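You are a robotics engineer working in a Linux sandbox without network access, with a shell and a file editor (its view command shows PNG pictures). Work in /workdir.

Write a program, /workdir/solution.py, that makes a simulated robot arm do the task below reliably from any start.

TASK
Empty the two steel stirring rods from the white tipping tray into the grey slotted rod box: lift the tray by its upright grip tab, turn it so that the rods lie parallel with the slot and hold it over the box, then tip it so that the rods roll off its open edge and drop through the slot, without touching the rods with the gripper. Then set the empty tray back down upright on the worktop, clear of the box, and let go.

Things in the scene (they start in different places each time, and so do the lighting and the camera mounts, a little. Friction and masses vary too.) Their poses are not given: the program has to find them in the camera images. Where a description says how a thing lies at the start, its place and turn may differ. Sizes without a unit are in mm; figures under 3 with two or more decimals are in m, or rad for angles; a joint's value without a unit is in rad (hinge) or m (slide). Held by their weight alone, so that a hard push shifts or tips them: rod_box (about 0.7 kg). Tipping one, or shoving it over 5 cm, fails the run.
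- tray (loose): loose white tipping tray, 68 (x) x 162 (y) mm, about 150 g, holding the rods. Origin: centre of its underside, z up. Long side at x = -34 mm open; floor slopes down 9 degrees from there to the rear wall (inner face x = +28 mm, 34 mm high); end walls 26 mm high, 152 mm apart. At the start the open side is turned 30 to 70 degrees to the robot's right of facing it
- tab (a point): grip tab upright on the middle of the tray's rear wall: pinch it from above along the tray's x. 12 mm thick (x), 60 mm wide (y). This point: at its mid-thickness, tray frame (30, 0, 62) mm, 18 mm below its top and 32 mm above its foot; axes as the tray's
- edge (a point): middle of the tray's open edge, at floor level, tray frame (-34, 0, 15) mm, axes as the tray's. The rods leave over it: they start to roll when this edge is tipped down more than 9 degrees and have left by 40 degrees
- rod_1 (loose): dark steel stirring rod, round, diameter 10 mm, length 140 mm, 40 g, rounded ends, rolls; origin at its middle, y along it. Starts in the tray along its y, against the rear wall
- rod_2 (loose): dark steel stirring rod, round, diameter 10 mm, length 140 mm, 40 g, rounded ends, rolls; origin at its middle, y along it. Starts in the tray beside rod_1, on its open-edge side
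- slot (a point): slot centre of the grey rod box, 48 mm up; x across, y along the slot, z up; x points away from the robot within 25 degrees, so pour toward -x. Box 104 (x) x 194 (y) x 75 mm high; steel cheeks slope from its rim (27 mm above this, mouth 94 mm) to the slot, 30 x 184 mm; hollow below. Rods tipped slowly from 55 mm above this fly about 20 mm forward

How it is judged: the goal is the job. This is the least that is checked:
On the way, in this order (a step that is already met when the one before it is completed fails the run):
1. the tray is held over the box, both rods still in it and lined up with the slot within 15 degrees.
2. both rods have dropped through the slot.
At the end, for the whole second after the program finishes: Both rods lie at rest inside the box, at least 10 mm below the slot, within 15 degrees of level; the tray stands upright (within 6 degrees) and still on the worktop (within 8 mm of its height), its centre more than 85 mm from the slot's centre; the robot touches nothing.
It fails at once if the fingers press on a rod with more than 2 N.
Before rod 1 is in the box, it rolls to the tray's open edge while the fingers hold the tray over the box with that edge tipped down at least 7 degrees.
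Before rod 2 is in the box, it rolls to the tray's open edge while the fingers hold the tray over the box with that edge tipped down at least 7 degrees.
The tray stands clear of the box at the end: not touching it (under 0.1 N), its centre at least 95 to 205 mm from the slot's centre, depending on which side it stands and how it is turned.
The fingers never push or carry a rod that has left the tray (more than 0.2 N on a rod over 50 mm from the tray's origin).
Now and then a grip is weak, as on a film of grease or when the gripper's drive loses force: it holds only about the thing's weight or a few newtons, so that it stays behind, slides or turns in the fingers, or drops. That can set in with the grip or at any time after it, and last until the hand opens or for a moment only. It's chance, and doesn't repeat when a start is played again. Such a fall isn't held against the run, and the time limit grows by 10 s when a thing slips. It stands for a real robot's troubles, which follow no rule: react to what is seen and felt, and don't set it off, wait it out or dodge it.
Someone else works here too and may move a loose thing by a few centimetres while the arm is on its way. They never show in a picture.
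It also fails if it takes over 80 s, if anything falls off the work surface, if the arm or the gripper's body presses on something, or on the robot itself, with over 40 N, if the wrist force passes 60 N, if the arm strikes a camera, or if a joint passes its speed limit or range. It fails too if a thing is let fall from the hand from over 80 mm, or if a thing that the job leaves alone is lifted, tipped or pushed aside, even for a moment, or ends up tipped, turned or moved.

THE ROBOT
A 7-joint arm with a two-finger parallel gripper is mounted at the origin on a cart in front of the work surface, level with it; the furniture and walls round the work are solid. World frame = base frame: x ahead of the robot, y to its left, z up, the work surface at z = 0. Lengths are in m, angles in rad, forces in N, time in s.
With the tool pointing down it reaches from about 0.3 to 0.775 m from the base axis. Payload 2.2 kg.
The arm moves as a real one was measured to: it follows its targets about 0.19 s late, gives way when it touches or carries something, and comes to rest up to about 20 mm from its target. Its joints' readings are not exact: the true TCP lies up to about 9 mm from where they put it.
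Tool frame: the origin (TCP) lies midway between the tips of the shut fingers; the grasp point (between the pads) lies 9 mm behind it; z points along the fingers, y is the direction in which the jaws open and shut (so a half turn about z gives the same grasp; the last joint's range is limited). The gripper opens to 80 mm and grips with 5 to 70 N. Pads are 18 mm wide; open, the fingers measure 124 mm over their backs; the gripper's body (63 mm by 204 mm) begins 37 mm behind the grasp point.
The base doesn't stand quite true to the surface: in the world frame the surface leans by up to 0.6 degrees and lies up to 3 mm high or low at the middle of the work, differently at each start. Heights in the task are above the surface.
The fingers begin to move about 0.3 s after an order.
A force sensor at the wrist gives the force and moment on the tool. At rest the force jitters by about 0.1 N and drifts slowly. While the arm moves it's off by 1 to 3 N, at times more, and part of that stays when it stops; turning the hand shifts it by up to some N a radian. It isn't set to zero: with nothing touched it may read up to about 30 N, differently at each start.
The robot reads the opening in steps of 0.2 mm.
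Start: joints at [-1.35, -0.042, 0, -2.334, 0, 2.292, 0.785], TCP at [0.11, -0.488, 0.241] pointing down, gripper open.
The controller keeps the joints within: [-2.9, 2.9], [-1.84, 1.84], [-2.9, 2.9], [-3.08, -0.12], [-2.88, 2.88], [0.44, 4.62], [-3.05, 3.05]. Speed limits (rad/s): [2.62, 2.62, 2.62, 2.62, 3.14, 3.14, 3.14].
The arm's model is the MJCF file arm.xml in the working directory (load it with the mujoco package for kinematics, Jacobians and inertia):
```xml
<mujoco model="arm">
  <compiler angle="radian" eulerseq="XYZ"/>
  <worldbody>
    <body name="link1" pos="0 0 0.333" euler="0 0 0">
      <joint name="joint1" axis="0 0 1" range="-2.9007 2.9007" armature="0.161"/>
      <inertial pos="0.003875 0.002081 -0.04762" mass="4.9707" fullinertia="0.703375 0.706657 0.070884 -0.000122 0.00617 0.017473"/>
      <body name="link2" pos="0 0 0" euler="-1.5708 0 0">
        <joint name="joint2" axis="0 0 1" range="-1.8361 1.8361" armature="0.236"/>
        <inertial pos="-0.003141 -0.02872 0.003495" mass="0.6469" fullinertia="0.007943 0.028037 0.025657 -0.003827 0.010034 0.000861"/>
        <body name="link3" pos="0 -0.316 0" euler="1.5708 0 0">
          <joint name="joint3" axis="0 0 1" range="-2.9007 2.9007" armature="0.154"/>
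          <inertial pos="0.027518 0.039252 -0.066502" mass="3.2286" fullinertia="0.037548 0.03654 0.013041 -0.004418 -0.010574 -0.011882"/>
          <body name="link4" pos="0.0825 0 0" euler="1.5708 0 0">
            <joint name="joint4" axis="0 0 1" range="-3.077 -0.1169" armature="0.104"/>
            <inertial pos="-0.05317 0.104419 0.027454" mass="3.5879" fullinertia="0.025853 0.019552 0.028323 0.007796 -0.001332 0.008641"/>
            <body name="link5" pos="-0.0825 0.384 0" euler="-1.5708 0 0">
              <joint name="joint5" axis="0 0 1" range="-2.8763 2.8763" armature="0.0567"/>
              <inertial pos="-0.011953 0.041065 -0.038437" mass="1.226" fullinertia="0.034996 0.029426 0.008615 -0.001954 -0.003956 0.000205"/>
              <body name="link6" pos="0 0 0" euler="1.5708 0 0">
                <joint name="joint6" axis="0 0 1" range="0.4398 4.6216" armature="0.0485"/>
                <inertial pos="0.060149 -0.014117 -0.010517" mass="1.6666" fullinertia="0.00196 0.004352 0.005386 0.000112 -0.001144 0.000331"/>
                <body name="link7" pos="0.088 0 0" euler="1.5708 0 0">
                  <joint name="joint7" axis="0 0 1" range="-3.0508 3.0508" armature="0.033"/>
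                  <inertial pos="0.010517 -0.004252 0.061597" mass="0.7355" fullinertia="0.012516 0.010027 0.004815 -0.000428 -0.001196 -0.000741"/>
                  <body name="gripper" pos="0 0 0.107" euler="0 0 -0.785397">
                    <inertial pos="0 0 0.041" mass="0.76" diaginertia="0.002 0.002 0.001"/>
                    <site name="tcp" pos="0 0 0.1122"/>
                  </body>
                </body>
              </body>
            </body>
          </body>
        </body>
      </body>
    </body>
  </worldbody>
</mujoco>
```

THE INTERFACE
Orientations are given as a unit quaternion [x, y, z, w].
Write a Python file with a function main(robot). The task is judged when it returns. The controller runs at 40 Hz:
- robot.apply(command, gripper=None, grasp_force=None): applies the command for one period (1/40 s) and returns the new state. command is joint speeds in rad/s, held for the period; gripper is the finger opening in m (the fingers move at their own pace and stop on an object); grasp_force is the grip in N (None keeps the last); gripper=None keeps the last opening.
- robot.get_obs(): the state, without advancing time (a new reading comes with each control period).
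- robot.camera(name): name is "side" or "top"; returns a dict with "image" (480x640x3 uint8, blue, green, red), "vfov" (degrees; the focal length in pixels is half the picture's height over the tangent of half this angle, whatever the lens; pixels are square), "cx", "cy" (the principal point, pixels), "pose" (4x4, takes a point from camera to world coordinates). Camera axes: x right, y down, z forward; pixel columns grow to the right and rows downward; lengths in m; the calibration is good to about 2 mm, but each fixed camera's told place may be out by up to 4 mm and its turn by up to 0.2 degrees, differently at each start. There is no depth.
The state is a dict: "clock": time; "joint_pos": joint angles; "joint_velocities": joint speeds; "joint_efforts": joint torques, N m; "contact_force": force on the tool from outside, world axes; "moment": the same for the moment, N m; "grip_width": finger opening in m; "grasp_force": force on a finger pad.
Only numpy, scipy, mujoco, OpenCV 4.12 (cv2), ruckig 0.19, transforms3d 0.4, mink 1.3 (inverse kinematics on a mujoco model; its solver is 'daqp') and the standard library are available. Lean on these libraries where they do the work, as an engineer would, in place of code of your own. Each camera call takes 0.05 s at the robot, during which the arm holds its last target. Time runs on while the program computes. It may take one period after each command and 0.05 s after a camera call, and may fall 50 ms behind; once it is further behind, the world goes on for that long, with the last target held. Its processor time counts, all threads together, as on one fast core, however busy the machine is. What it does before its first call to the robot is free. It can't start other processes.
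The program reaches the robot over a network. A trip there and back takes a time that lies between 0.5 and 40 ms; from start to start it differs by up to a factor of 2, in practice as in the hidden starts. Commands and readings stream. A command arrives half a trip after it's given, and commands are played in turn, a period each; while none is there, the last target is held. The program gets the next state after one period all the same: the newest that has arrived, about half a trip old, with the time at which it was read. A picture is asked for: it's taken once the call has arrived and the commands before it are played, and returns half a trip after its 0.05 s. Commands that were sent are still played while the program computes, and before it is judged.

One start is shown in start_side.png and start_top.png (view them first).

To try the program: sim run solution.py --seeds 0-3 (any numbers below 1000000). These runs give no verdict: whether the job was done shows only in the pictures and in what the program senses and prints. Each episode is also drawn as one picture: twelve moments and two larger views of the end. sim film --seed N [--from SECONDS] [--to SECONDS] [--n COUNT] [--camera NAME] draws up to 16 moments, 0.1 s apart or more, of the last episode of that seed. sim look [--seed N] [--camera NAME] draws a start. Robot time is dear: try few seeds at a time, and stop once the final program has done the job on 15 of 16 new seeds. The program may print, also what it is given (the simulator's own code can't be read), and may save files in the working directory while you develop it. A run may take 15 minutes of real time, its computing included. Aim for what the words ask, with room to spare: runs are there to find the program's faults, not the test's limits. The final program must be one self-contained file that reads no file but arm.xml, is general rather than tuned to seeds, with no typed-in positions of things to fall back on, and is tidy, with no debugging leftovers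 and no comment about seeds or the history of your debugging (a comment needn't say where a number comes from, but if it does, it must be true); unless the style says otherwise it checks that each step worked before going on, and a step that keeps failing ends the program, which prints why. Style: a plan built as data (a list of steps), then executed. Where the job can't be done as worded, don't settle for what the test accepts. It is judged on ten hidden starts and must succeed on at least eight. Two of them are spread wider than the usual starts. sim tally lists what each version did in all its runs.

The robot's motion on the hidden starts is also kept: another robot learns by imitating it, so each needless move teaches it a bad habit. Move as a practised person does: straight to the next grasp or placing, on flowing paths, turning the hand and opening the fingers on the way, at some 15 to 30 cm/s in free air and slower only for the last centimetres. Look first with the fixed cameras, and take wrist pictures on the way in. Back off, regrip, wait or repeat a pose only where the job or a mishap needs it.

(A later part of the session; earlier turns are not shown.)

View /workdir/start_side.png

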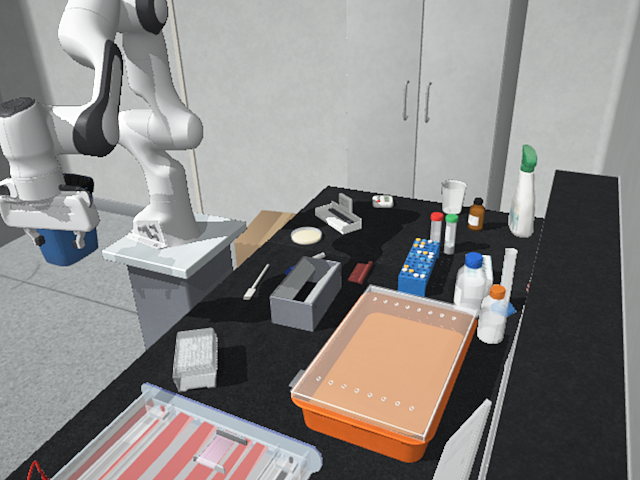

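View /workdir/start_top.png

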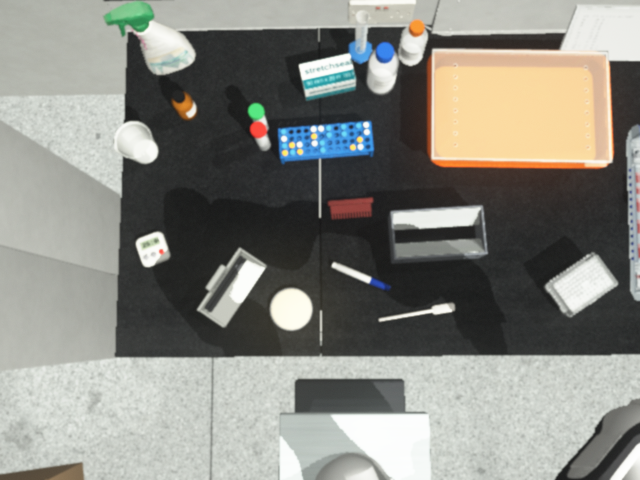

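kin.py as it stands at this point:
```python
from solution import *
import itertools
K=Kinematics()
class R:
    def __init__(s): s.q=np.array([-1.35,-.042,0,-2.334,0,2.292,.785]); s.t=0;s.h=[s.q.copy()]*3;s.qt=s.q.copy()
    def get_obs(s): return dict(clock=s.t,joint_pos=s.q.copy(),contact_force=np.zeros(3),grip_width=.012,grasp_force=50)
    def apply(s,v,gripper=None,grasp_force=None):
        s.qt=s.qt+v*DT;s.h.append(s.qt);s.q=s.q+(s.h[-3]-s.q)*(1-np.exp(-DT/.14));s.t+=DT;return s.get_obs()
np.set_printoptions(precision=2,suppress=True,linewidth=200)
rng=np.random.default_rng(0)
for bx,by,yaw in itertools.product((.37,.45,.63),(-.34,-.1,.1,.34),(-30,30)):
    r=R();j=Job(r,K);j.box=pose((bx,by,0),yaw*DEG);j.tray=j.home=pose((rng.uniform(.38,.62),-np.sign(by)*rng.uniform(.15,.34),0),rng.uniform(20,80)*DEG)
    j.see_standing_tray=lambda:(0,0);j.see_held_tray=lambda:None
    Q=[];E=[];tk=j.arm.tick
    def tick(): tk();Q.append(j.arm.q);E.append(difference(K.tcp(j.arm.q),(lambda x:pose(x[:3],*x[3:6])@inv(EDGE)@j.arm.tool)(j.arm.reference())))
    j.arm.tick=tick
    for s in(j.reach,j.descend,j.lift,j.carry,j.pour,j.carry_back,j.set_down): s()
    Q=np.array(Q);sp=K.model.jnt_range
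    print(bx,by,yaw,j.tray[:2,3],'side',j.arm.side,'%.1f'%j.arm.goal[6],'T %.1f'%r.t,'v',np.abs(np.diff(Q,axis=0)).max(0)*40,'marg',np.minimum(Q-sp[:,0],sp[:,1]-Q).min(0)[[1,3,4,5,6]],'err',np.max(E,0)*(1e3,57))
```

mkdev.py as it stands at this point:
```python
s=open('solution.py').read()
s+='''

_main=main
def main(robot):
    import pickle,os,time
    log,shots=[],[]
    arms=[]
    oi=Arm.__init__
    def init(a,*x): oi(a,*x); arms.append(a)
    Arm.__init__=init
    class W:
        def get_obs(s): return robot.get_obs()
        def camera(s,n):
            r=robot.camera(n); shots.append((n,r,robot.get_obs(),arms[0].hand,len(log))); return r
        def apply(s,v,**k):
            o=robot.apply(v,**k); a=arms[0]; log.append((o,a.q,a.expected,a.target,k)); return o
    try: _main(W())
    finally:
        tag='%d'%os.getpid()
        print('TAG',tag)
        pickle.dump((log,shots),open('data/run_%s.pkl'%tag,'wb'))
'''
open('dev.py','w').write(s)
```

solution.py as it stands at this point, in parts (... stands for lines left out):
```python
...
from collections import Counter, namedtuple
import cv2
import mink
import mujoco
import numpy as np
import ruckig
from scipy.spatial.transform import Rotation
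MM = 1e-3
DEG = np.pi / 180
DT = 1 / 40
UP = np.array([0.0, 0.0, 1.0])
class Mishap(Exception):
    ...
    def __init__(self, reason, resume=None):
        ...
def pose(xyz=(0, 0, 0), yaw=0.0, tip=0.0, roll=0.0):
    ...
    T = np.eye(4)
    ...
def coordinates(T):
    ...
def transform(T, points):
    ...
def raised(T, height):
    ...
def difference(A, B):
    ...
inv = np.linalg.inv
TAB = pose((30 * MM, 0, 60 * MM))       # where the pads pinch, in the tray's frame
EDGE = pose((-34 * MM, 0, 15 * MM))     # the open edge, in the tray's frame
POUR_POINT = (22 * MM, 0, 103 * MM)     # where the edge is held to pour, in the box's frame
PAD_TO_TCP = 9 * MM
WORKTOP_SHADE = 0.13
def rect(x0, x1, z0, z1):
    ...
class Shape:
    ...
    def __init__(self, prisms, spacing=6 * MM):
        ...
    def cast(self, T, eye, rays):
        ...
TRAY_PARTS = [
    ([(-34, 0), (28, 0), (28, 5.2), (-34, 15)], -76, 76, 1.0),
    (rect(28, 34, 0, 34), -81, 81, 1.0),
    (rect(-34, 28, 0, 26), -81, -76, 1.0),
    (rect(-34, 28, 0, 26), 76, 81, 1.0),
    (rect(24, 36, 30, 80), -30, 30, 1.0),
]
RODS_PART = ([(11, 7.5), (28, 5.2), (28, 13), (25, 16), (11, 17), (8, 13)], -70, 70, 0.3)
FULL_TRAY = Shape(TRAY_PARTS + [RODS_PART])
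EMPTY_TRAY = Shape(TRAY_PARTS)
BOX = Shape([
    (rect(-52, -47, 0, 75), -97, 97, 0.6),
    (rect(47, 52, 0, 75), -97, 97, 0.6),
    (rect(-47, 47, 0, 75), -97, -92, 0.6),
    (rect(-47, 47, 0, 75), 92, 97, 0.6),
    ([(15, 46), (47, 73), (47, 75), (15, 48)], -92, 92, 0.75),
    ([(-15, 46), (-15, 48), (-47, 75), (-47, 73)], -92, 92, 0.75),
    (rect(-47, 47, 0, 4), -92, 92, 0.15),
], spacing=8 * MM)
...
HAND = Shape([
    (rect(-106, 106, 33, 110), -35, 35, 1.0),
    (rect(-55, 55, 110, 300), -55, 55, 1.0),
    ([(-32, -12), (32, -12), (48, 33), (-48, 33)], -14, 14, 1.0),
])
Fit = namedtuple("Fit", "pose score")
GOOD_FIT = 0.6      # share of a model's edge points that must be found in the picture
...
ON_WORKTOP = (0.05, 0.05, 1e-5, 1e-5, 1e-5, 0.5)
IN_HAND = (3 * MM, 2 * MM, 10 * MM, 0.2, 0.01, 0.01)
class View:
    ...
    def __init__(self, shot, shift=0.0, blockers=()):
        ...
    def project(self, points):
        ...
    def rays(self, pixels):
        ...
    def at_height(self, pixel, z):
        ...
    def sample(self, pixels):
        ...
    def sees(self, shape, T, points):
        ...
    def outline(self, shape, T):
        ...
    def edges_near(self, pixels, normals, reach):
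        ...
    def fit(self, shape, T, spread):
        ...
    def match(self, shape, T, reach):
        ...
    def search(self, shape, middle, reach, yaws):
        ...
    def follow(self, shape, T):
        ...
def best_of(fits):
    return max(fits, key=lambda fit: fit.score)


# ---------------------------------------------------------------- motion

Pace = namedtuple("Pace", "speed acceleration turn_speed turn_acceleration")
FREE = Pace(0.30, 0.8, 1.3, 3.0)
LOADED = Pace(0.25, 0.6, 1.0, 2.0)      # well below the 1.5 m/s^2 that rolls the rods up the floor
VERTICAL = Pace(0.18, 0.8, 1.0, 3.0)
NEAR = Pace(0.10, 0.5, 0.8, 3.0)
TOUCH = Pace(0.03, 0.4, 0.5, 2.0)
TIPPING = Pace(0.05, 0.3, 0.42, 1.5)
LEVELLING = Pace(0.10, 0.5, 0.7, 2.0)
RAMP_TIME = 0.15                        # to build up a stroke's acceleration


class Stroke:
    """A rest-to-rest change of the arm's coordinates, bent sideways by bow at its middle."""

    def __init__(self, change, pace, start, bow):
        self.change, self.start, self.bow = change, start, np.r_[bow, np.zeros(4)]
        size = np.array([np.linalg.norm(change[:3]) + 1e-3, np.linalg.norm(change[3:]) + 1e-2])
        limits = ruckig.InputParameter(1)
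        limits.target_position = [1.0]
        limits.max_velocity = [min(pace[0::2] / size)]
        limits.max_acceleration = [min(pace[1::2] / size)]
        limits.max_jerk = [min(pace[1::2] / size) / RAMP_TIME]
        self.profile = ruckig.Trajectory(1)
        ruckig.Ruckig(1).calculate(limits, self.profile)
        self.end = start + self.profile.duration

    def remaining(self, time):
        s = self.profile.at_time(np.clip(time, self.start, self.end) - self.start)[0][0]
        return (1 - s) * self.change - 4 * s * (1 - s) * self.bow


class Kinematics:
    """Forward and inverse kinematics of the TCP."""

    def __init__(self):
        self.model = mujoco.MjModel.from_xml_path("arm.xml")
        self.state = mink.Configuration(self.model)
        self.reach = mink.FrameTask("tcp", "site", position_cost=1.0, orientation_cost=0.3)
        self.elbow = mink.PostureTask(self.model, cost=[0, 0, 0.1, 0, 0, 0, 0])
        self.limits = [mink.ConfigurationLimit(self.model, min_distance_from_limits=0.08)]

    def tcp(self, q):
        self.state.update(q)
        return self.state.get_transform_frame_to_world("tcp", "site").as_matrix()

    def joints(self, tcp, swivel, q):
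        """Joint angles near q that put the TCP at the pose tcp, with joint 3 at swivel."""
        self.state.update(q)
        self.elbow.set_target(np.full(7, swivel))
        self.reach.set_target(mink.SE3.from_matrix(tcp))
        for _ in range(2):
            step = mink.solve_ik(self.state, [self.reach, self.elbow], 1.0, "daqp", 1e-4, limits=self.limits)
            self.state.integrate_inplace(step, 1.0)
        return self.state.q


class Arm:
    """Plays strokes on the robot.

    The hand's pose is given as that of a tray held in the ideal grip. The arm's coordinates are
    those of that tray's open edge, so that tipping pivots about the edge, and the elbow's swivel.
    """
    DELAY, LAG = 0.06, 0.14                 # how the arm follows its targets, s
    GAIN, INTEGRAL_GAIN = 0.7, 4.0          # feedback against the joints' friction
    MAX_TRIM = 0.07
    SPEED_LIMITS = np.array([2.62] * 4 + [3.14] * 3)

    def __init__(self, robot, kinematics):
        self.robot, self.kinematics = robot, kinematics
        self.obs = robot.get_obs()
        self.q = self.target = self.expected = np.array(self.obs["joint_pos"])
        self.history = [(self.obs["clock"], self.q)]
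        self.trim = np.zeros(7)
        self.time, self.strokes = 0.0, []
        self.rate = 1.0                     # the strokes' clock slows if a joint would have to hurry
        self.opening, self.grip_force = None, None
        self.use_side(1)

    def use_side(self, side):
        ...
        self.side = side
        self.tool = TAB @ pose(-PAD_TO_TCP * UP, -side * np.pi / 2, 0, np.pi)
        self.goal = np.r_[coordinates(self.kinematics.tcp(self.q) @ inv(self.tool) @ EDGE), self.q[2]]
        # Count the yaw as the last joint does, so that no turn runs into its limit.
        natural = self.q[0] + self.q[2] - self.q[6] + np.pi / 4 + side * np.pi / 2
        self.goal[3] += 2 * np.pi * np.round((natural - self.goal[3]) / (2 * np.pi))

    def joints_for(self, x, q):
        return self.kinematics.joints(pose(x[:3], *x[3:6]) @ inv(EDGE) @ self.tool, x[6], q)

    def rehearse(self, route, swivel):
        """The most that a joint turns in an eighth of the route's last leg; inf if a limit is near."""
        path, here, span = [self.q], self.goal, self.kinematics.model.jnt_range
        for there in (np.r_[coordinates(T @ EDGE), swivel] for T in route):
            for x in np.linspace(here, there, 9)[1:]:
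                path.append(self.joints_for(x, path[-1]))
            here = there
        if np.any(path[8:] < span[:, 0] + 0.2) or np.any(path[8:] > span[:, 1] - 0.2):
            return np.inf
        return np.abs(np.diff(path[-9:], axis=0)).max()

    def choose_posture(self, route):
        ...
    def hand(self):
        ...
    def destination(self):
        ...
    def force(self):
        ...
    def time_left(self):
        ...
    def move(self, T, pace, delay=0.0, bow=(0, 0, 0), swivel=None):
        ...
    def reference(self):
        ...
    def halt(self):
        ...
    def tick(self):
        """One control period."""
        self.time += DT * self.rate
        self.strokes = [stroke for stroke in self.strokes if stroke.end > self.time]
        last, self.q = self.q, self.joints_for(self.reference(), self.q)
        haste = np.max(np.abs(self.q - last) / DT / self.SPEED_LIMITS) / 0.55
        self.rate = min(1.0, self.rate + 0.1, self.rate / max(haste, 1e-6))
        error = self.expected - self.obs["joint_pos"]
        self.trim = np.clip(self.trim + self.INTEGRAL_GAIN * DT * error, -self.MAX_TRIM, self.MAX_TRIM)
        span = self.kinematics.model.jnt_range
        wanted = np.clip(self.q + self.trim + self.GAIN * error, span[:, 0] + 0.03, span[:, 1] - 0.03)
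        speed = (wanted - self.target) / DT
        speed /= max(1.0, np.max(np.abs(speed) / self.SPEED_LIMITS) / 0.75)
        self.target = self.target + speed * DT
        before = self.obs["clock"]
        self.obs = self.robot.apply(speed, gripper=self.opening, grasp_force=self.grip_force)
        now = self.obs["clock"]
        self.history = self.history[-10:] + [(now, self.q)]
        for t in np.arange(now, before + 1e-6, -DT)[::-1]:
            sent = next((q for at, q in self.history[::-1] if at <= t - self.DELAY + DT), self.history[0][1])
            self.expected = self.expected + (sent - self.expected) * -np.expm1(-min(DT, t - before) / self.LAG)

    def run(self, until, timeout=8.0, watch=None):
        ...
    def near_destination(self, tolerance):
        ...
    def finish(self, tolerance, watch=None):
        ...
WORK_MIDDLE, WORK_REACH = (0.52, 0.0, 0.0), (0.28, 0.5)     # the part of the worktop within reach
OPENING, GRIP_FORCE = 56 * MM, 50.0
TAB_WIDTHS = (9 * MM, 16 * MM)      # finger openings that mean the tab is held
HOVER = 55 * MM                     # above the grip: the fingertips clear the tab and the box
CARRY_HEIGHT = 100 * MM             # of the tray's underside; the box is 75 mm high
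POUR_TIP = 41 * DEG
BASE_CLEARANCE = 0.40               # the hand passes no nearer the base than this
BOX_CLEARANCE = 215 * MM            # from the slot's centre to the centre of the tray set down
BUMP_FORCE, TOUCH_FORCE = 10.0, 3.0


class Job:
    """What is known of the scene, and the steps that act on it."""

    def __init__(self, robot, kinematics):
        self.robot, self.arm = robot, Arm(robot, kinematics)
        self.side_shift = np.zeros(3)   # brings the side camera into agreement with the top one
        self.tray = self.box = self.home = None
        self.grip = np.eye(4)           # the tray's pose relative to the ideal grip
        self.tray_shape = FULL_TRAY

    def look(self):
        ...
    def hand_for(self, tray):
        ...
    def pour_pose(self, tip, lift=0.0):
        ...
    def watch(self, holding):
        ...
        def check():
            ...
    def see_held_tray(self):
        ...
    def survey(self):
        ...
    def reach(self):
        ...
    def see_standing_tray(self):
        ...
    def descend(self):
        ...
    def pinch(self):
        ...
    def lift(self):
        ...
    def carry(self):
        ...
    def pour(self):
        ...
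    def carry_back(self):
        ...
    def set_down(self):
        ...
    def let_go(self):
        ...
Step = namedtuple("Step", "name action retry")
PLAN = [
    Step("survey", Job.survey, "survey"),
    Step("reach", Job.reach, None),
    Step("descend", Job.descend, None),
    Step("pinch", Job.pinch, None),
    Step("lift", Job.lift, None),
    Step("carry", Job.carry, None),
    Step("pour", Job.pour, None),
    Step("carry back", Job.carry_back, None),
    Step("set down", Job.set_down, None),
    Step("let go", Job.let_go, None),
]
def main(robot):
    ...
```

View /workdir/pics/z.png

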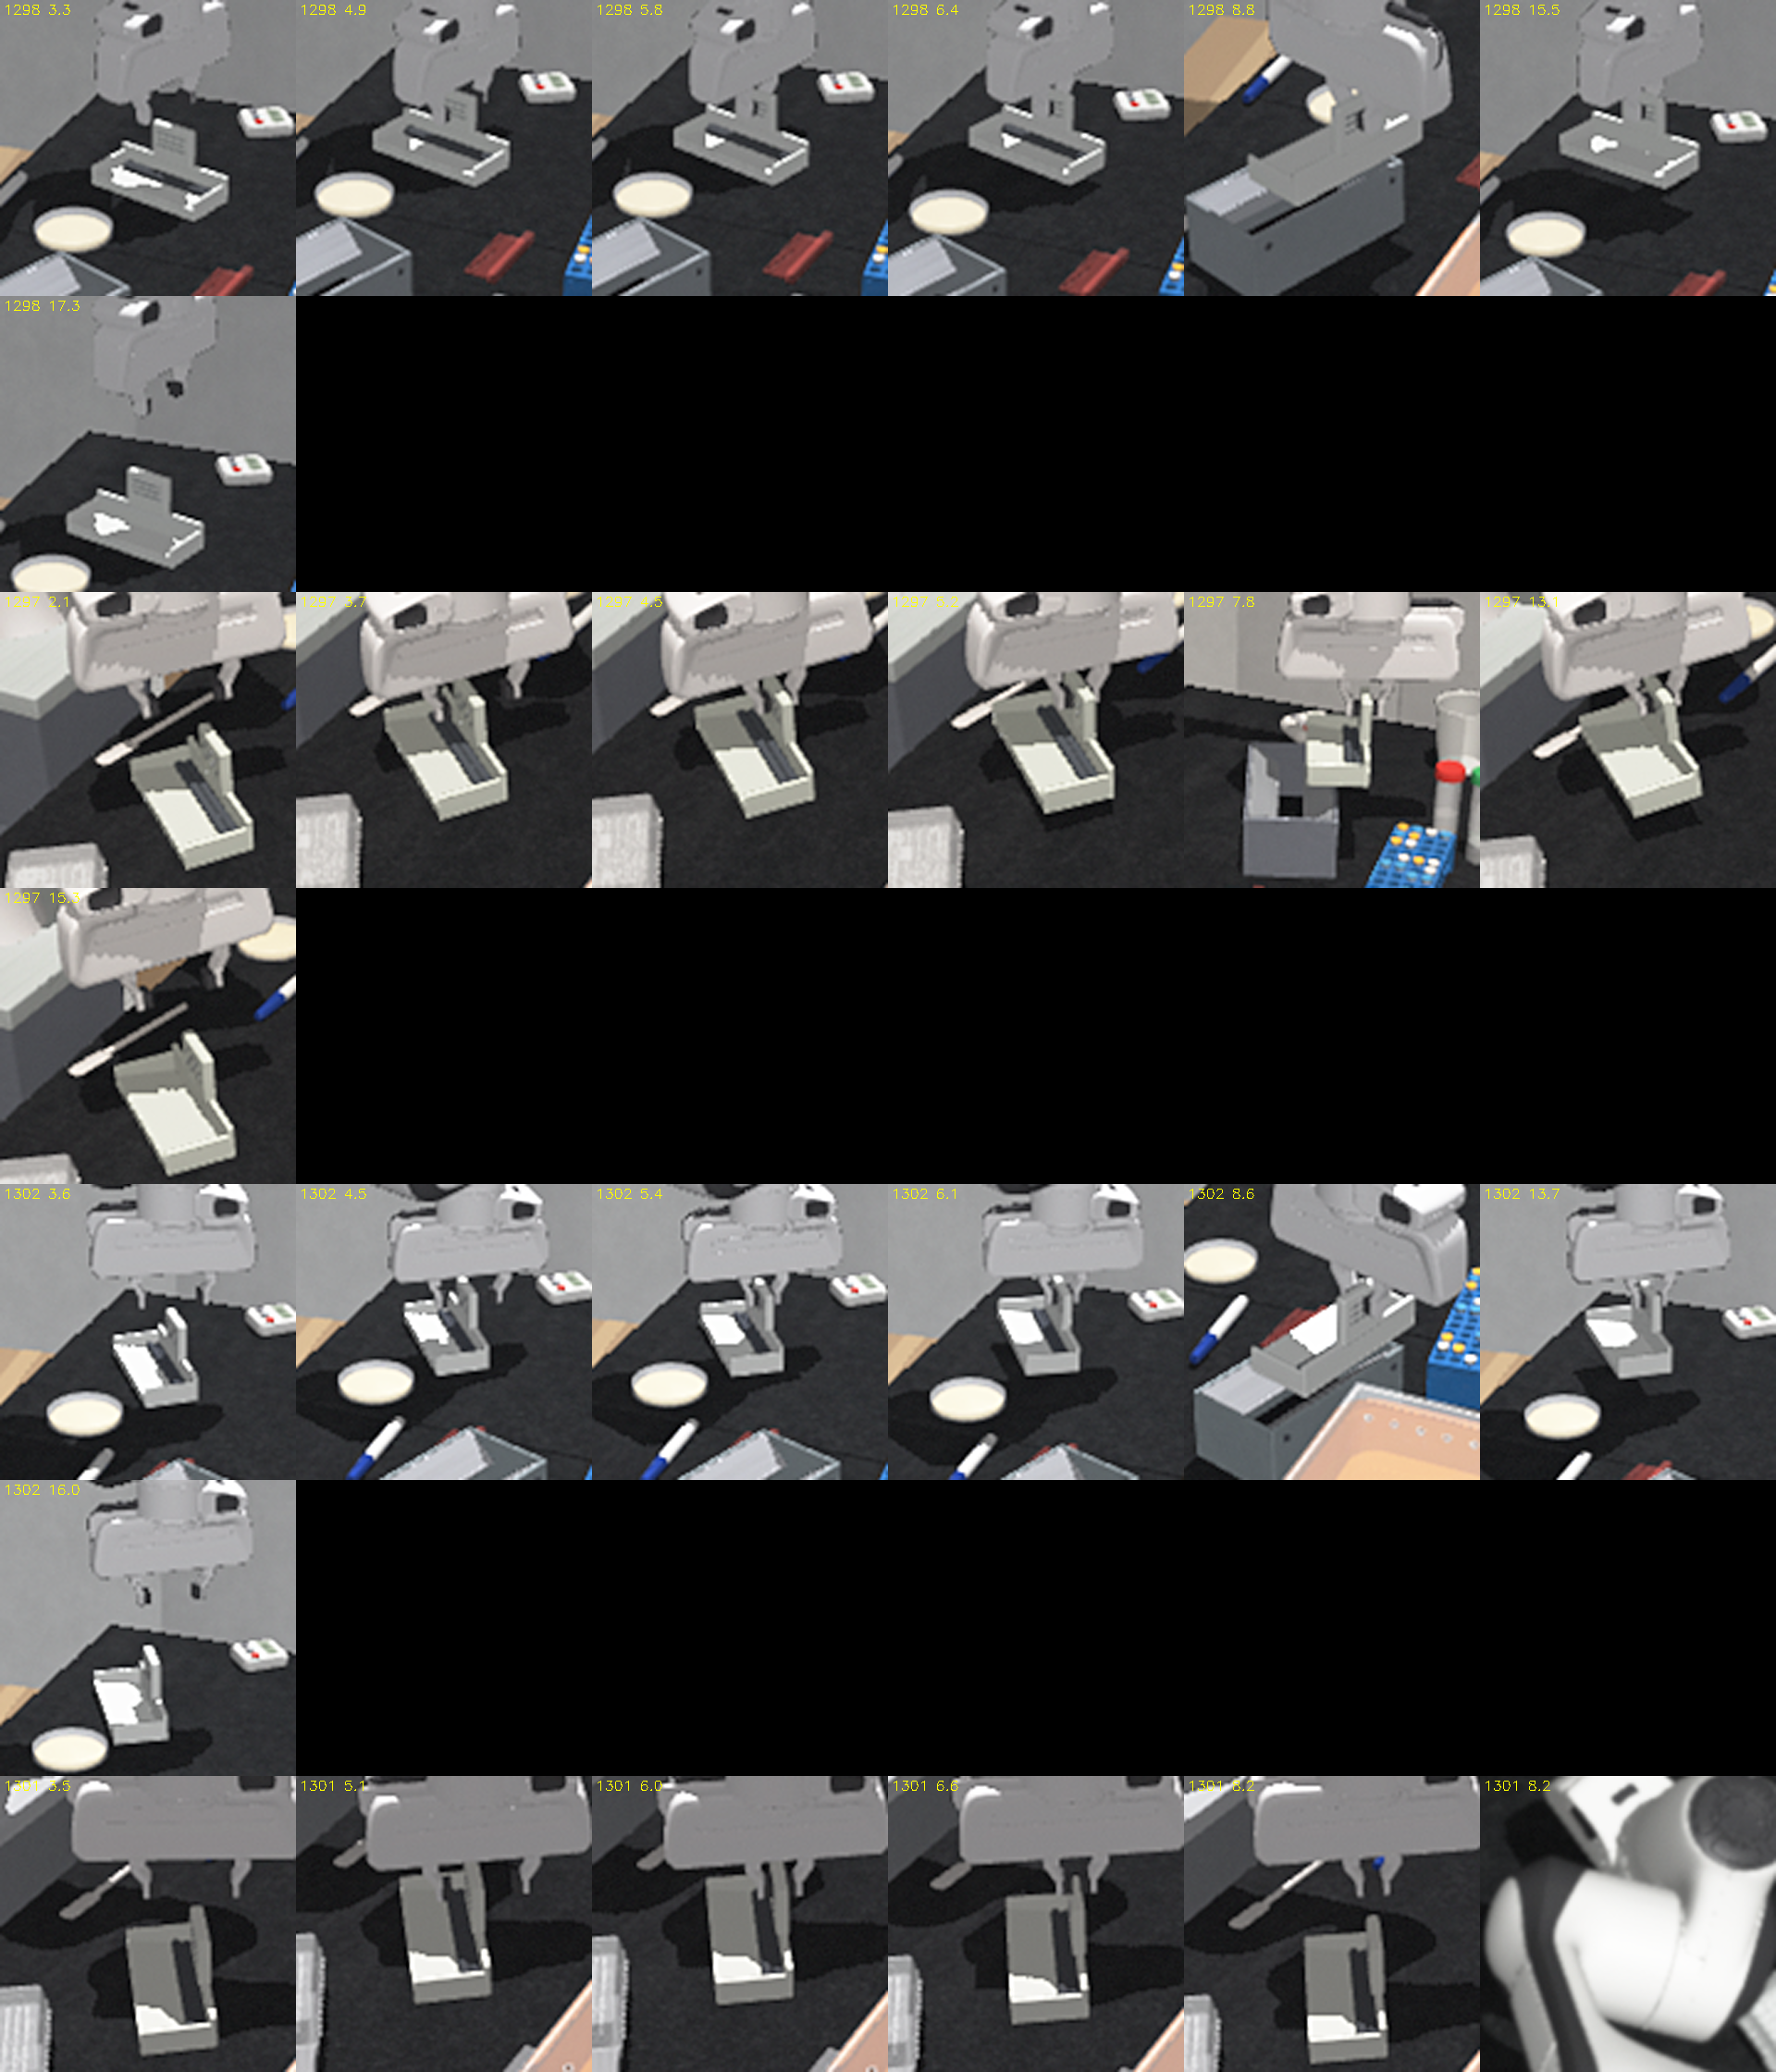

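```bash
cd /workdir; cat > sysid.py <<'E'
import pickle,glob,numpy as np,mujoco
from scipy.optimize import least_squares
np.set_printoptions(precision=2,suppress=True,linewidth=200)
m=mujoco.MjModel.from_xml_path('arm.xml');d=mujoco.MjData(m)
runs=[]
for f in glob.glob('data/run_*.pkl'):
    log,_=pickle.load(open(f,'rb'));runs.append([(o,t) for o,q,e,t,k in log])
for f in glob.glob('data/id_*.pkl'):
    log,_,_=pickle.load(open(f,'rb'));runs.append([(o,t) for t,o in log])
pickle.dump(runs,open('data/sys.pkl','wb'))
for r in runs:
  t=np.array([o['clock'] for o,_ in r]);q=np.array([o['joint_pos'] for o,_ in r]);v=np.array([o['joint_velocities'] for o,_ in r]);tau=np.array([o['joint_efforts'] for o,_ in r]);qt=np.array([x for _,x in r])
  G=[];Js=[]
  for a in q:
    d.qpos[:]=a;d.qvel[:]=0;mujoco.mj_forward(m,d);G.append(d.qfrc_bias.copy());J=np.zeros((6,7));mujoco.mj_jac(m,d,J[:3],J[3:],d.xpos[-1],m.nbody-1);Js.append(J)
  y=tau-np.array(G);Js=np.array(Js)
  best=None
  for dl in np.arange(-.025,.101,.0125):
    e=np.array([np.interp(t-dl,t,qt[:,j]) for j in range(7)]).T-q
    cols=[]
    for x in(e,-v):
        cols+=[x*np.eye(7)[j] for j in range(7)]
        for s in(slice(0,3),slice(3,6)): cols.append(np.einsum('nij,nik,nk->nj',Js[:,s],Js[:,s],x))
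    cols+=[np.ones_like(e)*np.eye(7)[j] for j in range(7)]
    A=np.array([c.ravel() for c in cols]).T;p=np.linalg.lstsq(A,y.ravel(),rcond=None)[0];res=(A@p-y.ravel()).std()
    if best is None or res<best[0]:best=res,dl,p
  print('res %.3f of %.3f delay %.3f'%(best[0],y.std(),best[1]),best[2][:9],best[2][9:18],best[2][18:])
E
python sysid.py
```

```text
res 0.131 of 1.561 delay 0.100 [ 40.66  31.62  48.56  27.42  37.25  26.11   9.21 433.74  16.52] [ 4.61  7.11  4.98  6.05  3.2   1.91  0.81 36.49  1.96] [-0.25 -0.27 -0.12  0.43 -0.09  0.06 -0.04]
res 0.074 of 1.235 delay 0.100 [ 39.64  30.43  47.11  25.07  35.07  24.46   9.27 439.44  17.15] [ 4.06  6.88  5.01  6.05  2.84  2.12  0.79 37.46  2.09] [-0.39 -0.65 -0.14  0.57 -0.05  0.16 -0.06]
res 0.132 of 1.813 delay 0.087 [ 38.5   28.44  57.1   23.48  32.46  24.77   9.9  392.45  13.22] [ 5.09  6.1   5.91  5.44  3.1   1.96  0.96 35.45  1.8 ] [-0.17 -0.8  -0.11  0.59  0.03  0.18 -0.06]
res 0.146 of 1.566 delay 0.087 [ 30.84  29.2   48.46  22.26  33.38  24.87   9.45 409.66  15.46] [ 3.95  6.57  5.13  5.17  3.16  2.01  0.95 37.89  1.98] [ 0.1  -0.49  0.19  0.44  0.04  0.01 -0.06]
res 0.038 of 0.908 delay 0.087 [ 38.63  28.15  54.61  25.63  34.16  24.21  12.   402.21  13.66] [ 5.01  6.23  1.6   5.56  3.3   1.66  1.19 37.67  1.88] [ 0.14 -0.55  0.15  0.62  0.    0.1  -0.08]
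res 0.066 of 1.043 delay 0.087 [ 38.71  31.56  48.93  20.63  34.89  26.35  12.38 416.24   9.31] [ 4.95  6.96  6.45  5.09  3.4   2.06  1.22 39.47  1.4 ] [-0.17 -0.65 -0.12  0.49  0.04  0.1  -0.04]
```

```bash
cd /workdir; cat > sysid2.py <<'E'
import pickle,numpy as np,mujoco
np.set_printoptions(precision=2,suppress=True,linewidth=200)
m=mujoco.MjModel.from_xml_path('arm.xml');d=mujoco.MjData(m)
for r in pickle.load(open('data/sys.pkl','rb')):
  t=np.array([o['clock'] for o,_ in r]);q=np.array([o['joint_pos'] for o,_ in r]);v=np.array([o['joint_velocities'] for o,_ in r]);tau=np.array([o['joint_efforts'] for o,_ in r])
  a=np.gradient(v,t,axis=0);y=[]
  for i in range(len(t)):
    d.qpos[:]=q[i];d.qvel[:]=v[i];d.qacc[:]=a[i];mujoco.mj_inverse(m,d);y.append(tau[i]-d.qfrc_inverse)
  y=np.array(y);P=[]
  for j in range(7):
    k=np.abs(v[:,j])>.03
    A=np.c_[np.sign(v[k,j]),v[k,j],np.ones(k.sum())]
    P.append(np.linalg.lstsq(A,y[k,j],rcond=None)[0] if k.sum()>20 else np.zeros(3))
  print(*np.array(P).T)
E
python sysid2.py
```

```text
[0.8  1.38 1.21 0.82 0.72 0.77 0.43] [-0.55 -0.41 -4.93  0.01 -0.07  0.13 -0.  ] [-0.22 -1.76  0.73  1.12  0.02  0.15  0.  ]
[0.82 1.2  1.09 0.94 0.62 0.63 0.47] [-1.88  0.41 -4.03 -1.07  0.21  0.63 -0.09] [-0.21 -1.99  0.35  0.83 -0.02  0.3   0.  ]
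[0.73 1.24 0.78 0.91 0.64 0.75 0.43] [-0.16  0.33  0.28 -0.3  -0.01  0.13 -0.01] [-0.16 -2.28 -0.02  1.29  0.24  0.4   0.03]
[0.65 1.33 0.86 0.86 0.75 0.8  0.45] [ 0.1  -0.33 -1.31  0.05 -0.09  0.07 -0.01] [-0.   -1.63 -0.37  1.09  0.2   0.2   0.  ]
[0.77 1.1  0.   0.86 0.46 0.38 0.45] [-0.31  0.24  0.    0.05 -0.09  0.29  0.03] [ 0.27 -1.36  0.    0.66  0.46  0.38  0.02]
[0.29 1.34 0.   0.91 0.47 0.76 0.47] [-0.12 -0.47  0.   -0.2  -0.11  0.17 -0.02] [ 0.29 -1.37  0.    0.7   0.47  0.05  0.02]
```

```bash
cd /workdir; cat > fake.py <<'E'
import numpy as np,mujoco
class Fake:
    def __init__(s,fs=1.0,delay=.07):
        s.m=mujoco.MjModel.from_xml_path('arm.xml');s.m.opt.gravity[:]=0;s.m.opt.timestep=.0025
        s.m.dof_frictionloss[:]=fs*np.array([.75,1.25,.9,.88,.65,.72,.45]);s.m.dof_solimp[:,:2]=.999;s.m.dof_solref[:]=[.005,1]
        s.m.dof_damping[:]=[4,6,5,5,3,2,1];s.m.opt.integrator=3
        s.d=mujoco.MjData(s.m);s.qt=np.array([-1.35,-.042,0,-2.334,0,2.292,.785]);s.d.qpos[:]=s.qt;s.h=[s.qt]*int(delay/.0025);s.load=0;s.V=[]
    def get_obs(s): return dict(clock=s.d.time,joint_pos=s.d.qpos.copy(),joint_velocities=s.d.qvel.copy(),contact_force=np.zeros(3),grip_width=.012,grasp_force=50)
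    def apply(s,v,gripper=None,grasp_force=None):
        m,d=s.m,s.d;s.V.append(v);J=np.zeros((6,7))
        for i in range(10):
            s.qt=s.qt+v*.0025;s.h.append(s.qt);mujoco.mj_step1(m,d);mujoco.mj_jac(m,d,J[:3],J[3:],d.xpos[-1],m.nbody-1)
            e=s.h.pop(0)-d.qpos
            d.qfrc_applied[:]=np.array([40,30,50,25,35,25,10])*e+J.T@(np.repeat([400,15],3)*(J@e)-np.repeat([37,2],3)*(J@d.qvel))-J[2]*s.load+d.qfrc_bias
            mujoco.mj_step2(m,d)
        return s.get_obs()
    def stall(s):
        for _ in range(3): s.apply(np.zeros(7))
if __name__=='__main__':
    import pickle
    np.set_printoptions(precision=1,suppress=True)
    for r in pickle.load(open('data/sys.pkl','rb')):
      out=[]
      for dl in(.04,.06,.08,.1):
        f=Fake(delay=dl);prev=r[0][1];f.qt=prev;f.h=[prev]*len(f.h);f.d.qpos[:]=r[0][0]['joint_pos'];E=[];t=r[0][0]['clock']
        for o,qt in r[1:150]:
            for _ in range(round((o['clock']-t)/.025)-1): f.apply(np.zeros(7))
            t=o['clock'];E.append(f.apply((qt-prev)*40)['joint_pos']-o['joint_pos']);prev=qt
        out.append(np.sqrt(np.mean(np.square(E)))*1e3)
      print(np.array(out))
E
python fake.py
python - <<'E'
s=open('/workdir/solution.py').read()
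def rep(a,b):
    global s
    assert s.count(a)==1,(a,s.count(a)); s=s.replace(a,b)
a=s.index("class Arm:")
s=s[:a]+'''class Servo:
    """Turns the wanted joint angles into joint speed commands.

    The arm hangs on its targets by springs and dampers, in the joints and at the flange, and its
    joints rub; the figures were fitted to recorded moves. The targets lead the wanted motion by
    the stretch that it needs, and a slow integrator trims what is left, such as a load's sag.
    """
    JOINT_SPRINGS, FLANGE_SPRINGS = np.diag([40, 30, 50, 25, 35, 25, 10]), np.repeat([400, 15], 3)
    JOINT_DAMPERS, FLANGE_DAMPERS = np.diag([4, 6, 5, 5, 3, 2, 1]), np.repeat([37, 2], 3)
    FRICTION = np.array([0.7, 1.15, 0.8, 0.8, 0.55, 0.6, 0.4])
    SMOOTHING, DELAY = 0.08, 0.09           # s
    TRIM_GAIN, MAX_TRIM = 2.5, 0.05
    CREEP = 0.02

    def __init__(self, model, obs):
        self.model, self.data = model, mujoco.MjData(model)
        self.smooth = self.target = np.array(obs["joint_pos"])
        self.speed, self.rub, self.trim = np.zeros((3, 7))
        self.history = [(obs["clock"], self.smooth)]

    def stretch(self, acceleration):
        model, data = self.model, self.data
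        data.qpos[:] = self.smooth
        mujoco.mj_forward(model, data)
        J, inertial = np.zeros((6, 7)), np.zeros(7)
        mujoco.mj_jacBody(model, data, J[:3], J[3:], model.body("gripper").id)
        mujoco.mj_mulM(model, data, inertial, acceleration)
        springs = self.JOINT_SPRINGS + J.T * self.FLANGE_SPRINGS @ J
        dampers = self.JOINT_DAMPERS + J.T * self.FLANGE_DAMPERS @ J
        return np.linalg.solve(springs, inertial + dampers @ self.speed + self.FRICTION * self.rub)

    def command(self, wanted, obs):
        speed = (wanted - self.smooth) / (self.SMOOTHING + DT)
        acceleration, self.speed = (speed - self.speed) / DT, speed
        self.smooth = self.smooth + speed * DT
        self.rub += (np.sign(speed) - self.rub) * np.minimum(np.abs(speed) * DT / self.CREEP * 10, 0.3)
        self.history = self.history[-10:] + [(obs["clock"] + DT, self.smooth)]
        times, past = zip(*self.history)
        self.expected = np.array([np.interp(obs["clock"] - self.DELAY, times, q) for q in np.transpose(past)])
        error = np.clip(self.expected - obs["joint_pos"], -0.015, 0.015)
        self.trim = np.clip(self.trim + self.TRIM_GAIN * DT * error, -self.MAX_TRIM, self.MAX_TRIM)
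        span = self.model.jnt_range
        target = np.clip(self.smooth + self.stretch(acceleration) + self.trim, span[:, 0] + 0.03, span[:, 1] - 0.03)
        command = (target - self.target) / DT
        command /= max(1.0, np.max(np.abs(command) / SPEED_LIMITS) / 0.75)
        self.target = self.target + command * DT
        return command


'''+s[a:]
a=s.index("    DELAY, LAG =");b=s.index("    def __init__(self, robot, kinematics):\n        self.robot, self.kin")
s=s[:a]+"\n"+s[b:]
rep('''        self.q = self.target = self.expected = np.array(self.obs["joint_pos"])
        self.history = [(self.obs["clock"], self.q)]
        self.trim = np.zeros(7)
''','''        self.q = np.array(self.obs["joint_pos"])
        self.servo = Servo(kinematics.model, self.obs)
''')
a=s.index("        error = self.expected - self.obs");b=s.index("    def run(")
s=s[:a]+'''        command = self.servo.command(self.q, self.obs)
        self.obs = self.robot.apply(command, gripper=self.opening, grasp_force=self.grip_force)

'''+s[b:]
s=s.replace("self.SPEED_LIMITS","SPEED_LIMITS")
rep("RAMP_TIME = 0.15 ","SPEED_LIMITS = np.array([2.62] * 4 + [3.14] * 3)\nRAMP_TIME = 0.2  ")
open('/workdir/solution.py','w').write(s)
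E
sed -i 's/a.expected,a.target/a.servo.expected,a.servo.target/' mkdev.py
cat > tune.py <<'E'
from solution import *
from fake import Fake
import sys
K=Kinematics();np.set_printoptions(precision=1,suppress=True,linewidth=200)
def trial(fs,dl,case,stall=True):
    r=Fake(fs,dl);j=Job(r,K);j.box=pose(*case[0]);j.tray=j.home=pose(*case[1])
    def st(ret):
        if stall: r.stall()
        j.arm.obs=r.get_obs();return ret
    j.see_standing_tray=lambda:st((0,0));j.see_held_tray=lambda:st(None)
    E=[];tk=j.arm.tick
    def tick():
        o=j.arm.obs;tk();E.append(difference(K.tcp(o['joint_pos']),K.tcp(j.arm.servo.expected)))
    j.arm.tick=tick;out=[]
    for s in(j.reach,j.descend,j.lift,j.carry,j.pour,j.carry_back):
        if s==j.lift:r.load=2.3
        E.clear();s();out+=[np.max(E,0)[0]*1e3,E[-1][0]*1e3,np.max(E,0)[1]*57]
    return np.r_[out,np.abs(np.diff(r.V,axis=0)).mean()*1e3,r.d.time]
cases=[(((.567,.165,0),.36),((.418,-.266,0),.9)),(((.49,-.18,0),-.39),((.47,.22,0),1.28))]
def ev(name,**k):
    old={a:getattr(Servo,a) for a in k}
    for a in k:setattr(Servo,a,k[a])
    print(name,np.mean([trial(fs,dl,c,name!='nostall') for fs,dl in((.8,.06),(1.2,.09)) for c in cases],0))
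    for a in k:setattr(Servo,a,old[a])
ev('base   ');ev('nostall');ev('ki1    ',TRIM_GAIN=1);ev('ki4    ',TRIM_GAIN=4);ev('nofric ',FRICTION=np.zeros(7));ev('creep  ',CREEP=.05);ev('creep- ',CREEP=.005);ev('d.07   ',DELAY=.07)
E
OMP_NUM_THREADS=1 python tune.py
```

```text
[14.6  9.8  6.6  7.3]
[13.5  8.   4.4  6.9]
[18.2 12.9  8.4  6.4]
[25.7 17.9 10.6  6.3]
[9.1 6.9 5.3 5. ]
[25.3 18.  11.5  8.1]
base    [ 6.4  2.8  0.6  9.   2.4  1.1  4.5  4.3  0.5 11.7  3.6  1.  12.8  4.1  1.4  8.2  4.9  1.5 28.2 12.9]
nostall [ 6.4  2.8  0.6  5.9  1.7  0.9  4.4  4.2  0.5  8.1  3.5  0.8 12.7  4.2  1.4  8.1  4.8  1.5 27.4 12.5]
ki1     [ 7.   3.7  0.6  8.2  2.6  0.9  5.   4.7  0.6 10.9  3.6  1.   9.1  4.9  1.4  8.2  5.8  1.6 28.  12.9]
ki4     [ 6.4  2.9  0.6  8.9  3.2  1.1  5.1  4.7  0.6 13.2  3.3  1.  16.2  4.8  1.4 10.1  4.9  1.4 28.6 12.9]
nofric  [ 9.5  3.9  1.5  9.4  2.6  1.4  9.8  9.8  1.3 14.   5.3  1.5 13.5  6.5  1.9 11.7  7.9  1.9 23.9 13.1]
creep   [ 6.7  3.   0.7  9.1  2.5  1.1  4.6  4.2  0.5 11.6  3.6  1.  13.1  4.1  1.4  8.1  5.2  1.5 26.7 12.9]
creep-  [ 6.2  2.7  0.6  8.9  2.4  1.1  4.5  4.4  0.5 11.7  3.6  0.9 12.5  4.4  1.4  8.2  4.8  1.4 30.1 12.9]
d.07    [ 5.5  2.9  0.5  9.3  2.2  1.1  6.9  6.6  0.6 11.2  3.3  0.9 11.9  4.3  1.5  8.1  3.9  1.2 28.4 12.8]
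```

```bash
cd /workdir; sed -i 's/cost=\[0, 0, 0.1, 0, 0, 0, 0\]/cost=[0, 0, 0.1, 0, 0, 0, 0]/' solution.py; cat > kin4.py <<'E'
import solution as S
from solution import *
import sys
c,damp=map(float,sys.argv[1:3])
K=Kinematics();K.elbow.set_cost(np.array([0,0,c,0,0,0,0]))
si=mink.solve_ik
mink.solve_ik=lambda a,b,dt,s,d,limits:si(a,b,dt,s,damp,limits=limits)
class R:
    def __init__(s): s.q=np.array([-1.35,-.042,0,-2.334,0,2.292,.785]); s.t=0
    def get_obs(s): return dict(clock=s.t,joint_pos=s.q.copy(),contact_force=np.zeros(3),grip_width=.012,grasp_force=50)
    def apply(s,v,gripper=None,grasp_force=None): s.q=s.j.arm.q;s.t+=DT;return s.get_obs()
np.set_printoptions(precision=2,suppress=True,linewidth=200)
rng=np.random.default_rng(0);V=[]
for i in range(40):
    bx,by,yaw=rng.uniform(.39,.63),rng.choice([-1,1])*rng.uniform(.1,.33),rng.uniform(-27,27)
    r=R();r.j=j=Job(r,K);j.box=pose((bx,by,0),yaw*DEG);j.tray=j.home=pose((rng.uniform(.38,.62),-np.sign(by)*rng.uniform(.15,.34),0),rng.uniform(20,80)*DEG)
    j.see_standing_tray=lambda:(0,0);j.see_held_tray=lambda:None;j.arm.servo.command=lambda *a:0
    Q=[];E=[];tk=j.arm.tick
    def tick(): tk();x=j.arm.reference();Q.append(j.arm.q);E.append(difference(K.tcp(j.arm.q),pose(x[:3],*x[3:6])@inv(EDGE)@j.arm.tool))
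    j.arm.tick=tick
    for s in(j.reach,j.descend,j.lift,j.carry): s()
    Q.clear();j.pour();n=len(Q);j.carry_back()
    Q=np.array(Q);v=np.abs(np.diff(Q,axis=0))*40
    V.append([v[:n].max(),v[n:].max(),np.abs(np.diff(Q,2,axis=0)).max()*1600,*np.max(E,0)*(1e3,57),abs(j.arm.goal[6]),v.sum()/40])
print(sys.argv[1:],'mean',np.mean(V,0),'max',np.max(V,0))
E
for a in "0.1 1e-4" "0.02 1e-4" "0.01 1e-4" "0.005 1e-4" "0.01 5e-4" "0.02 1e-3" "0.01 2e-3" "0.003 1e-4"; do OMP_NUM_THREADS=1 python kin4.py $a & done; wait
```

```text
['0.01', '5e-4'] mean [ 1.47  1.78 11.32  0.43  0.11  0.21 11.24] max [ 5.72  3.86 81.94  5.41  1.07  0.9  16.06]
['0.1', '1e-4'] mean [ 1.9   2.27 34.24  0.45  0.11  0.36 11.02] max [ 16.85   8.83 478.18   6.6    1.11   0.9   17.48]
['0.02', '1e-3'] mean [ 1.56  2.   13.41  0.61  0.22  0.16 11.3 ] max [ 4.21  4.58 70.55  5.12  1.47  0.9  17.5 ]
['0.005', '1e-4'] mean [  1.42   5.07 195.91  23.86   4.1    0.25  12.54] max [   6.15  135.44 7442.38  951.34  163.43    0.9    62.04]
['0.003', '1e-4'] mean [ 1.24  1.75  9.66  0.08  0.02  0.19 11.55] max [ 2.03  3.26 54.5   1.54  0.42  0.9  18.12]
['0.01', '2e-3'] mean [ 1.36  1.76  9.95  1.02  0.38  0.11 11.55] max [ 5.33  3.11 60.5  16.41  4.74  0.9  18.13]
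['0.01', '1e-4'] mean [ 1.96  2.03 30.59  0.31  0.06  0.28 11.15] max [ 17.59   4.53 599.67   7.09   1.39   0.9   17.61]
['0.02', '1e-4'] mean [ 2.14  2.32 35.32  0.41  0.09  0.32 10.93] max [ 19.41   7.5  454.1    6.87   1.15   0.9   17.5 ]
```

```bash
cd /workdir; python - <<'E'
s=open('/workdir/solution.py').read()
def rep(a,b):
    global s
    assert s.count(a)==1,(a,s.count(a)); s=s.replace(a,b)
rep('''    def joints(self, tcp, swivel, q):
        """Joint angles near q that put the TCP at the pose tcp, with joint 3 at swivel."""
        self.state.update(q)
        self.elbow.set_target(np.full(7, swivel))
        self.reach.set_target(mink.SE3.from_matrix(tcp))
''','''    def joints(self, tcp, q, swivel=None):
        """The joint angles nearest q that put the TCP at the pose tcp, and joint 3 at swivel if given."""
        self.state.update(q)
        self.reach.set_target(mink.SE3.from_matrix(tcp))
        tasks = [self.reach]
        if swivel is not None:
            self.elbow.set_target(np.full(7, swivel))
            tasks.append(self.elbow)
''')
rep("[self.reach, self.elbow], 1.0","tasks, 1.0")
rep('''    def joints_for(self, x, q):
        return self.kinematics.joints(pose(x[:3], *x[3:6]) @ inv(EDGE) @ self.tool, x[6], q)
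''','''    def joints_for(self, x, q, swivelling):
        tcp = pose(x[:3], *x[3:6]) @ inv(EDGE) @ self.tool
        return self.kinematics.joints(tcp, q, x[6] if swivelling else None)
''')
rep("self.joints_for(x, path[-1]))","self.joints_for(x, path[-1], there[6] != here[6]))")
rep("        last, self.q = self.q, self.joints_for(self.reference(), self.q)\n","        x = self.reference()\n        last, self.q = self.q, self.joints_for(x, self.q, x[6] != self.goal[6])\n")
open('/workdir/solution.py','w').write(s)
E
for a in "0.1 1e-4" "0.1 3e-4" "0.1 1e-3"; do OMP_NUM_THREADS=1 python kin4.py $a & done; wait;  OMP_NUM_THREADS=1 python kin.py;OMP_NUM_THREADS=1 python tune.py | head -4
```

```text
['0.1', '1e-4'] mean [ 0.92  1.52  9.65  0.04  0.01  0.09 11.03] max [ 2.33  2.64 55.59  0.56  0.2   0.6  20.89]
['0.1', '3e-4'] mean [ 0.91  1.49  8.91  0.11  0.04  0.11 11.  ] max [ 2.06  2.6  57.8   1.73  0.77  0.9  20.65]
['0.1', '1e-3'] mean [ 0.93  1.49  7.12  0.34  0.08  0.11 10.76] max [ 2.38  2.4  38.84  2.92  0.66  0.9  17.94]
0.37 -0.34 -30 [0.53 0.2 ] side 1 0.0 T 14.9 v [1.1  0.68 0.97 0.7  0.89 1.1  1.14] marg [1.11 0.35 2.22 1.1  0.3 ] err [0.01 0.  ]
0.37 -0.34 30 [0.38 0.3 ] side 1 0.3 T 15.4 v [0.68 0.54 0.41 0.48 1.36 0.46 1.51] marg [1.36 0.38 1.76 1.85 1.02] err [0. 0.]
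0.37 -0.1 -30 [0.53 0.29] side 1 -0.9 T 14.3 v [1.08 1.41 0.7  0.8  1.98 1.36 1.76] marg [0.93 0.34 0.63 1.52 1.1 ] err [0.02 0.  ]
0.37 -0.1 30 [0.6  0.31] side 1 0.3 T 14.2 v [0.72 0.69 0.42 1.04 1.59 0.94 1.81] marg [0.95 0.3  1.27 1.76 0.42] err [0. 0.]
0.37 0.1 -30 [ 0.59 -0.16] side -1 0.3 T 14.3 v [0.33 0.62 0.49 1.01 1.59 1.01 1.84] marg [1.19 0.3  1.31 1.69 1.05] err [0. 0.]
0.37 0.1 30 [ 0.42 -0.31] side 1 0.6 T 13.0 v [0.9  0.55 0.44 0.43 2.   0.72 2.02] marg [1.31 0.34 0.62 1.56 0.78] err [0.02 0.  ]
0.37 0.34 -30 [ 0.45 -0.23] side -1 0.0 T 15.2 v [0.66 0.49 0.32 0.39 1.17 0.71 1.85] marg [1.35 0.57 1.69 1.81 1.55] err [0. 0.]
0.37 0.34 30 [ 0.41 -0.28] side 1 -0.6 T 14.6 v [1.7  0.58 1.61 0.52 1.34 1.09 1.63] marg [1.37 0.46 2.35 1.09 0.09] err [0.01 0.  ]
0.45 -0.34 -30 [0.53 0.22] side 1 0.0 T 15.1 v [0.62 0.62 0.44 0.63 0.78 1.12 0.7 ] marg [1.13 0.36 2.2  1.16 0.72] err [0. 0.]
0.45 -0.34 30 [0.62 0.28] side 1 0.0 T 15.4 v [1.06 0.77 0.67 1.   0.96 0.51 1.22] marg [0.87 0.31 2.24 1.7  0.93] err [0. 0.]
0.45 -0.1 -30 [0.55 0.22] side 1 -0.3 T 13.4 v [0.96 0.57 1.23 0.78 0.65 1.09 0.91] marg [1.16 0.32 2.54 1.08 0.31] err [0.01 0.  ]
0.45 -0.1 30 [0.55 0.25] side 1 0.0 T 13.4 v [1.66 1.02 1.35 0.86 1.56 1.03 1.72] marg [1.05 0.34 2.26 1.4  0.55] err [0.01 0.  ]
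0.45 0.1 -30 [ 0.5  -0.32] side -1 0.0 T 14.9 v [0.49 0.42 0.3  0.63 1.59 0.91 1.83] marg [1.18 0.53 1.28 1.76 0.69] err [0. 0.]
0.45 0.1 30 [ 0.47 -0.26] side 1 0.0 T 12.5 v [0.98 0.49 0.99 0.41 0.7  1.1  0.67] marg [1.27 0.32 2.35 1.08 0.77] err [0.01 0.  ]
0.45 0.34 -30 [ 0.52 -0.21] side -1 0.0 T 14.8 v [0.82 0.4  0.3  0.28 1.03 0.54 1.83] marg [1.21 0.74 1.67 1.85 1.39] err [0. 0.]
0.45 0.34 30 [ 0.59 -0.19] side 1 -0.3 T 14.5 v [0.77 0.56 0.44 0.66 0.28 1.11 0.83] marg [1.14 0.61 2.6  1.16 0.59] err [0. 0.]
0.63 -0.34 -30 [0.4  0.31] side 1 -0.9 T 15.8 v [1.07 0.71 0.55 1.45 0.95 0.93 1.  ] marg [0.53 0.38 1.33 1.26 0.87] err [0.01 0.  ]
0.63 -0.34 30 [0.44 0.32] side -1 0.0 T 15.6 v [0.66 0.56 0.49 0.94 0.62 0.49 0.83] marg [0.86 0.5  2.18 1.54 1.15] err [0. 0.]
0.63 -0.1 -30 [0.46 0.18] side -1 0.3 T 13.8 v [1.16 0.46 1.27 0.78 0.56 0.96 1.15] marg [1.13 0.59 2.55 1.36 1.93] err [0. 0.]
0.63 -0.1 30 [0.57 0.19] side 1 0.0 T 13.0 v [0.8  0.72 0.5  0.81 0.91 0.82 1.13] marg [1.06 0.34 2.28 1.57 0.4 ] err [0. 0.]
0.63 0.1 -30 [ 0.48 -0.19] side -1 0.0 T 13.1 v [0.92 0.42 0.68 0.62 1.34 0.66 1.78] marg [1.12 0.74 1.57 1.73 1.67] err [0. 0.]
0.63 0.1 30 [ 0.52 -0.21] side 1 0.0 T 12.8 v [0.56 0.52 0.33 0.67 0.39 1.05 0.96] marg [1.09 0.56 2.42 1.36 0.85] err [0. 0.]
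0.63 0.34 -30 [ 0.43 -0.33] side -1 0.0 T 16.1 v [0.9  0.45 0.47 0.85 0.76 0.39 1.42] marg [0.89 0.74 1.79 1.56 1.13] err [0. 0.]
0.63 0.34 30 [ 0.41 -0.27] side 1 0.0 T 14.5 v [0.61 0.76 0.71 1.45 0.49 1.14 1.1 ] marg [0.66 0.51 2.21 1.37 0.17] err [0.01 0.  ]
base    [ 6.6  2.8  0.6  8.8  1.3  0.6  4.7  4.6  0.4 11.7  3.3  0.9  5.   2.1  0.8  6.9  4.5  1.2 20.2 12. ]
nostall [ 6.6  2.8  0.6  5.3  0.8  0.5  4.7  4.6  0.4  7.6  3.2  0.9  5.   2.1  0.8  6.9  4.5  1.2 19.5 11.6]
ki1     [ 7.   3.2  0.6  8.8  2.7  0.6  5.9  5.1  0.4 10.9  3.1  0.9  5.2  2.1  0.8  7.   5.9  1.4 19.7 12.2]
ki4     [ 6.4  2.8  0.5  8.7  3.1  0.6  5.   4.5  0.4 12.8  3.2  0.9  4.5  1.7  0.7  7.2  3.3  1.1 20.4 12. ]
```

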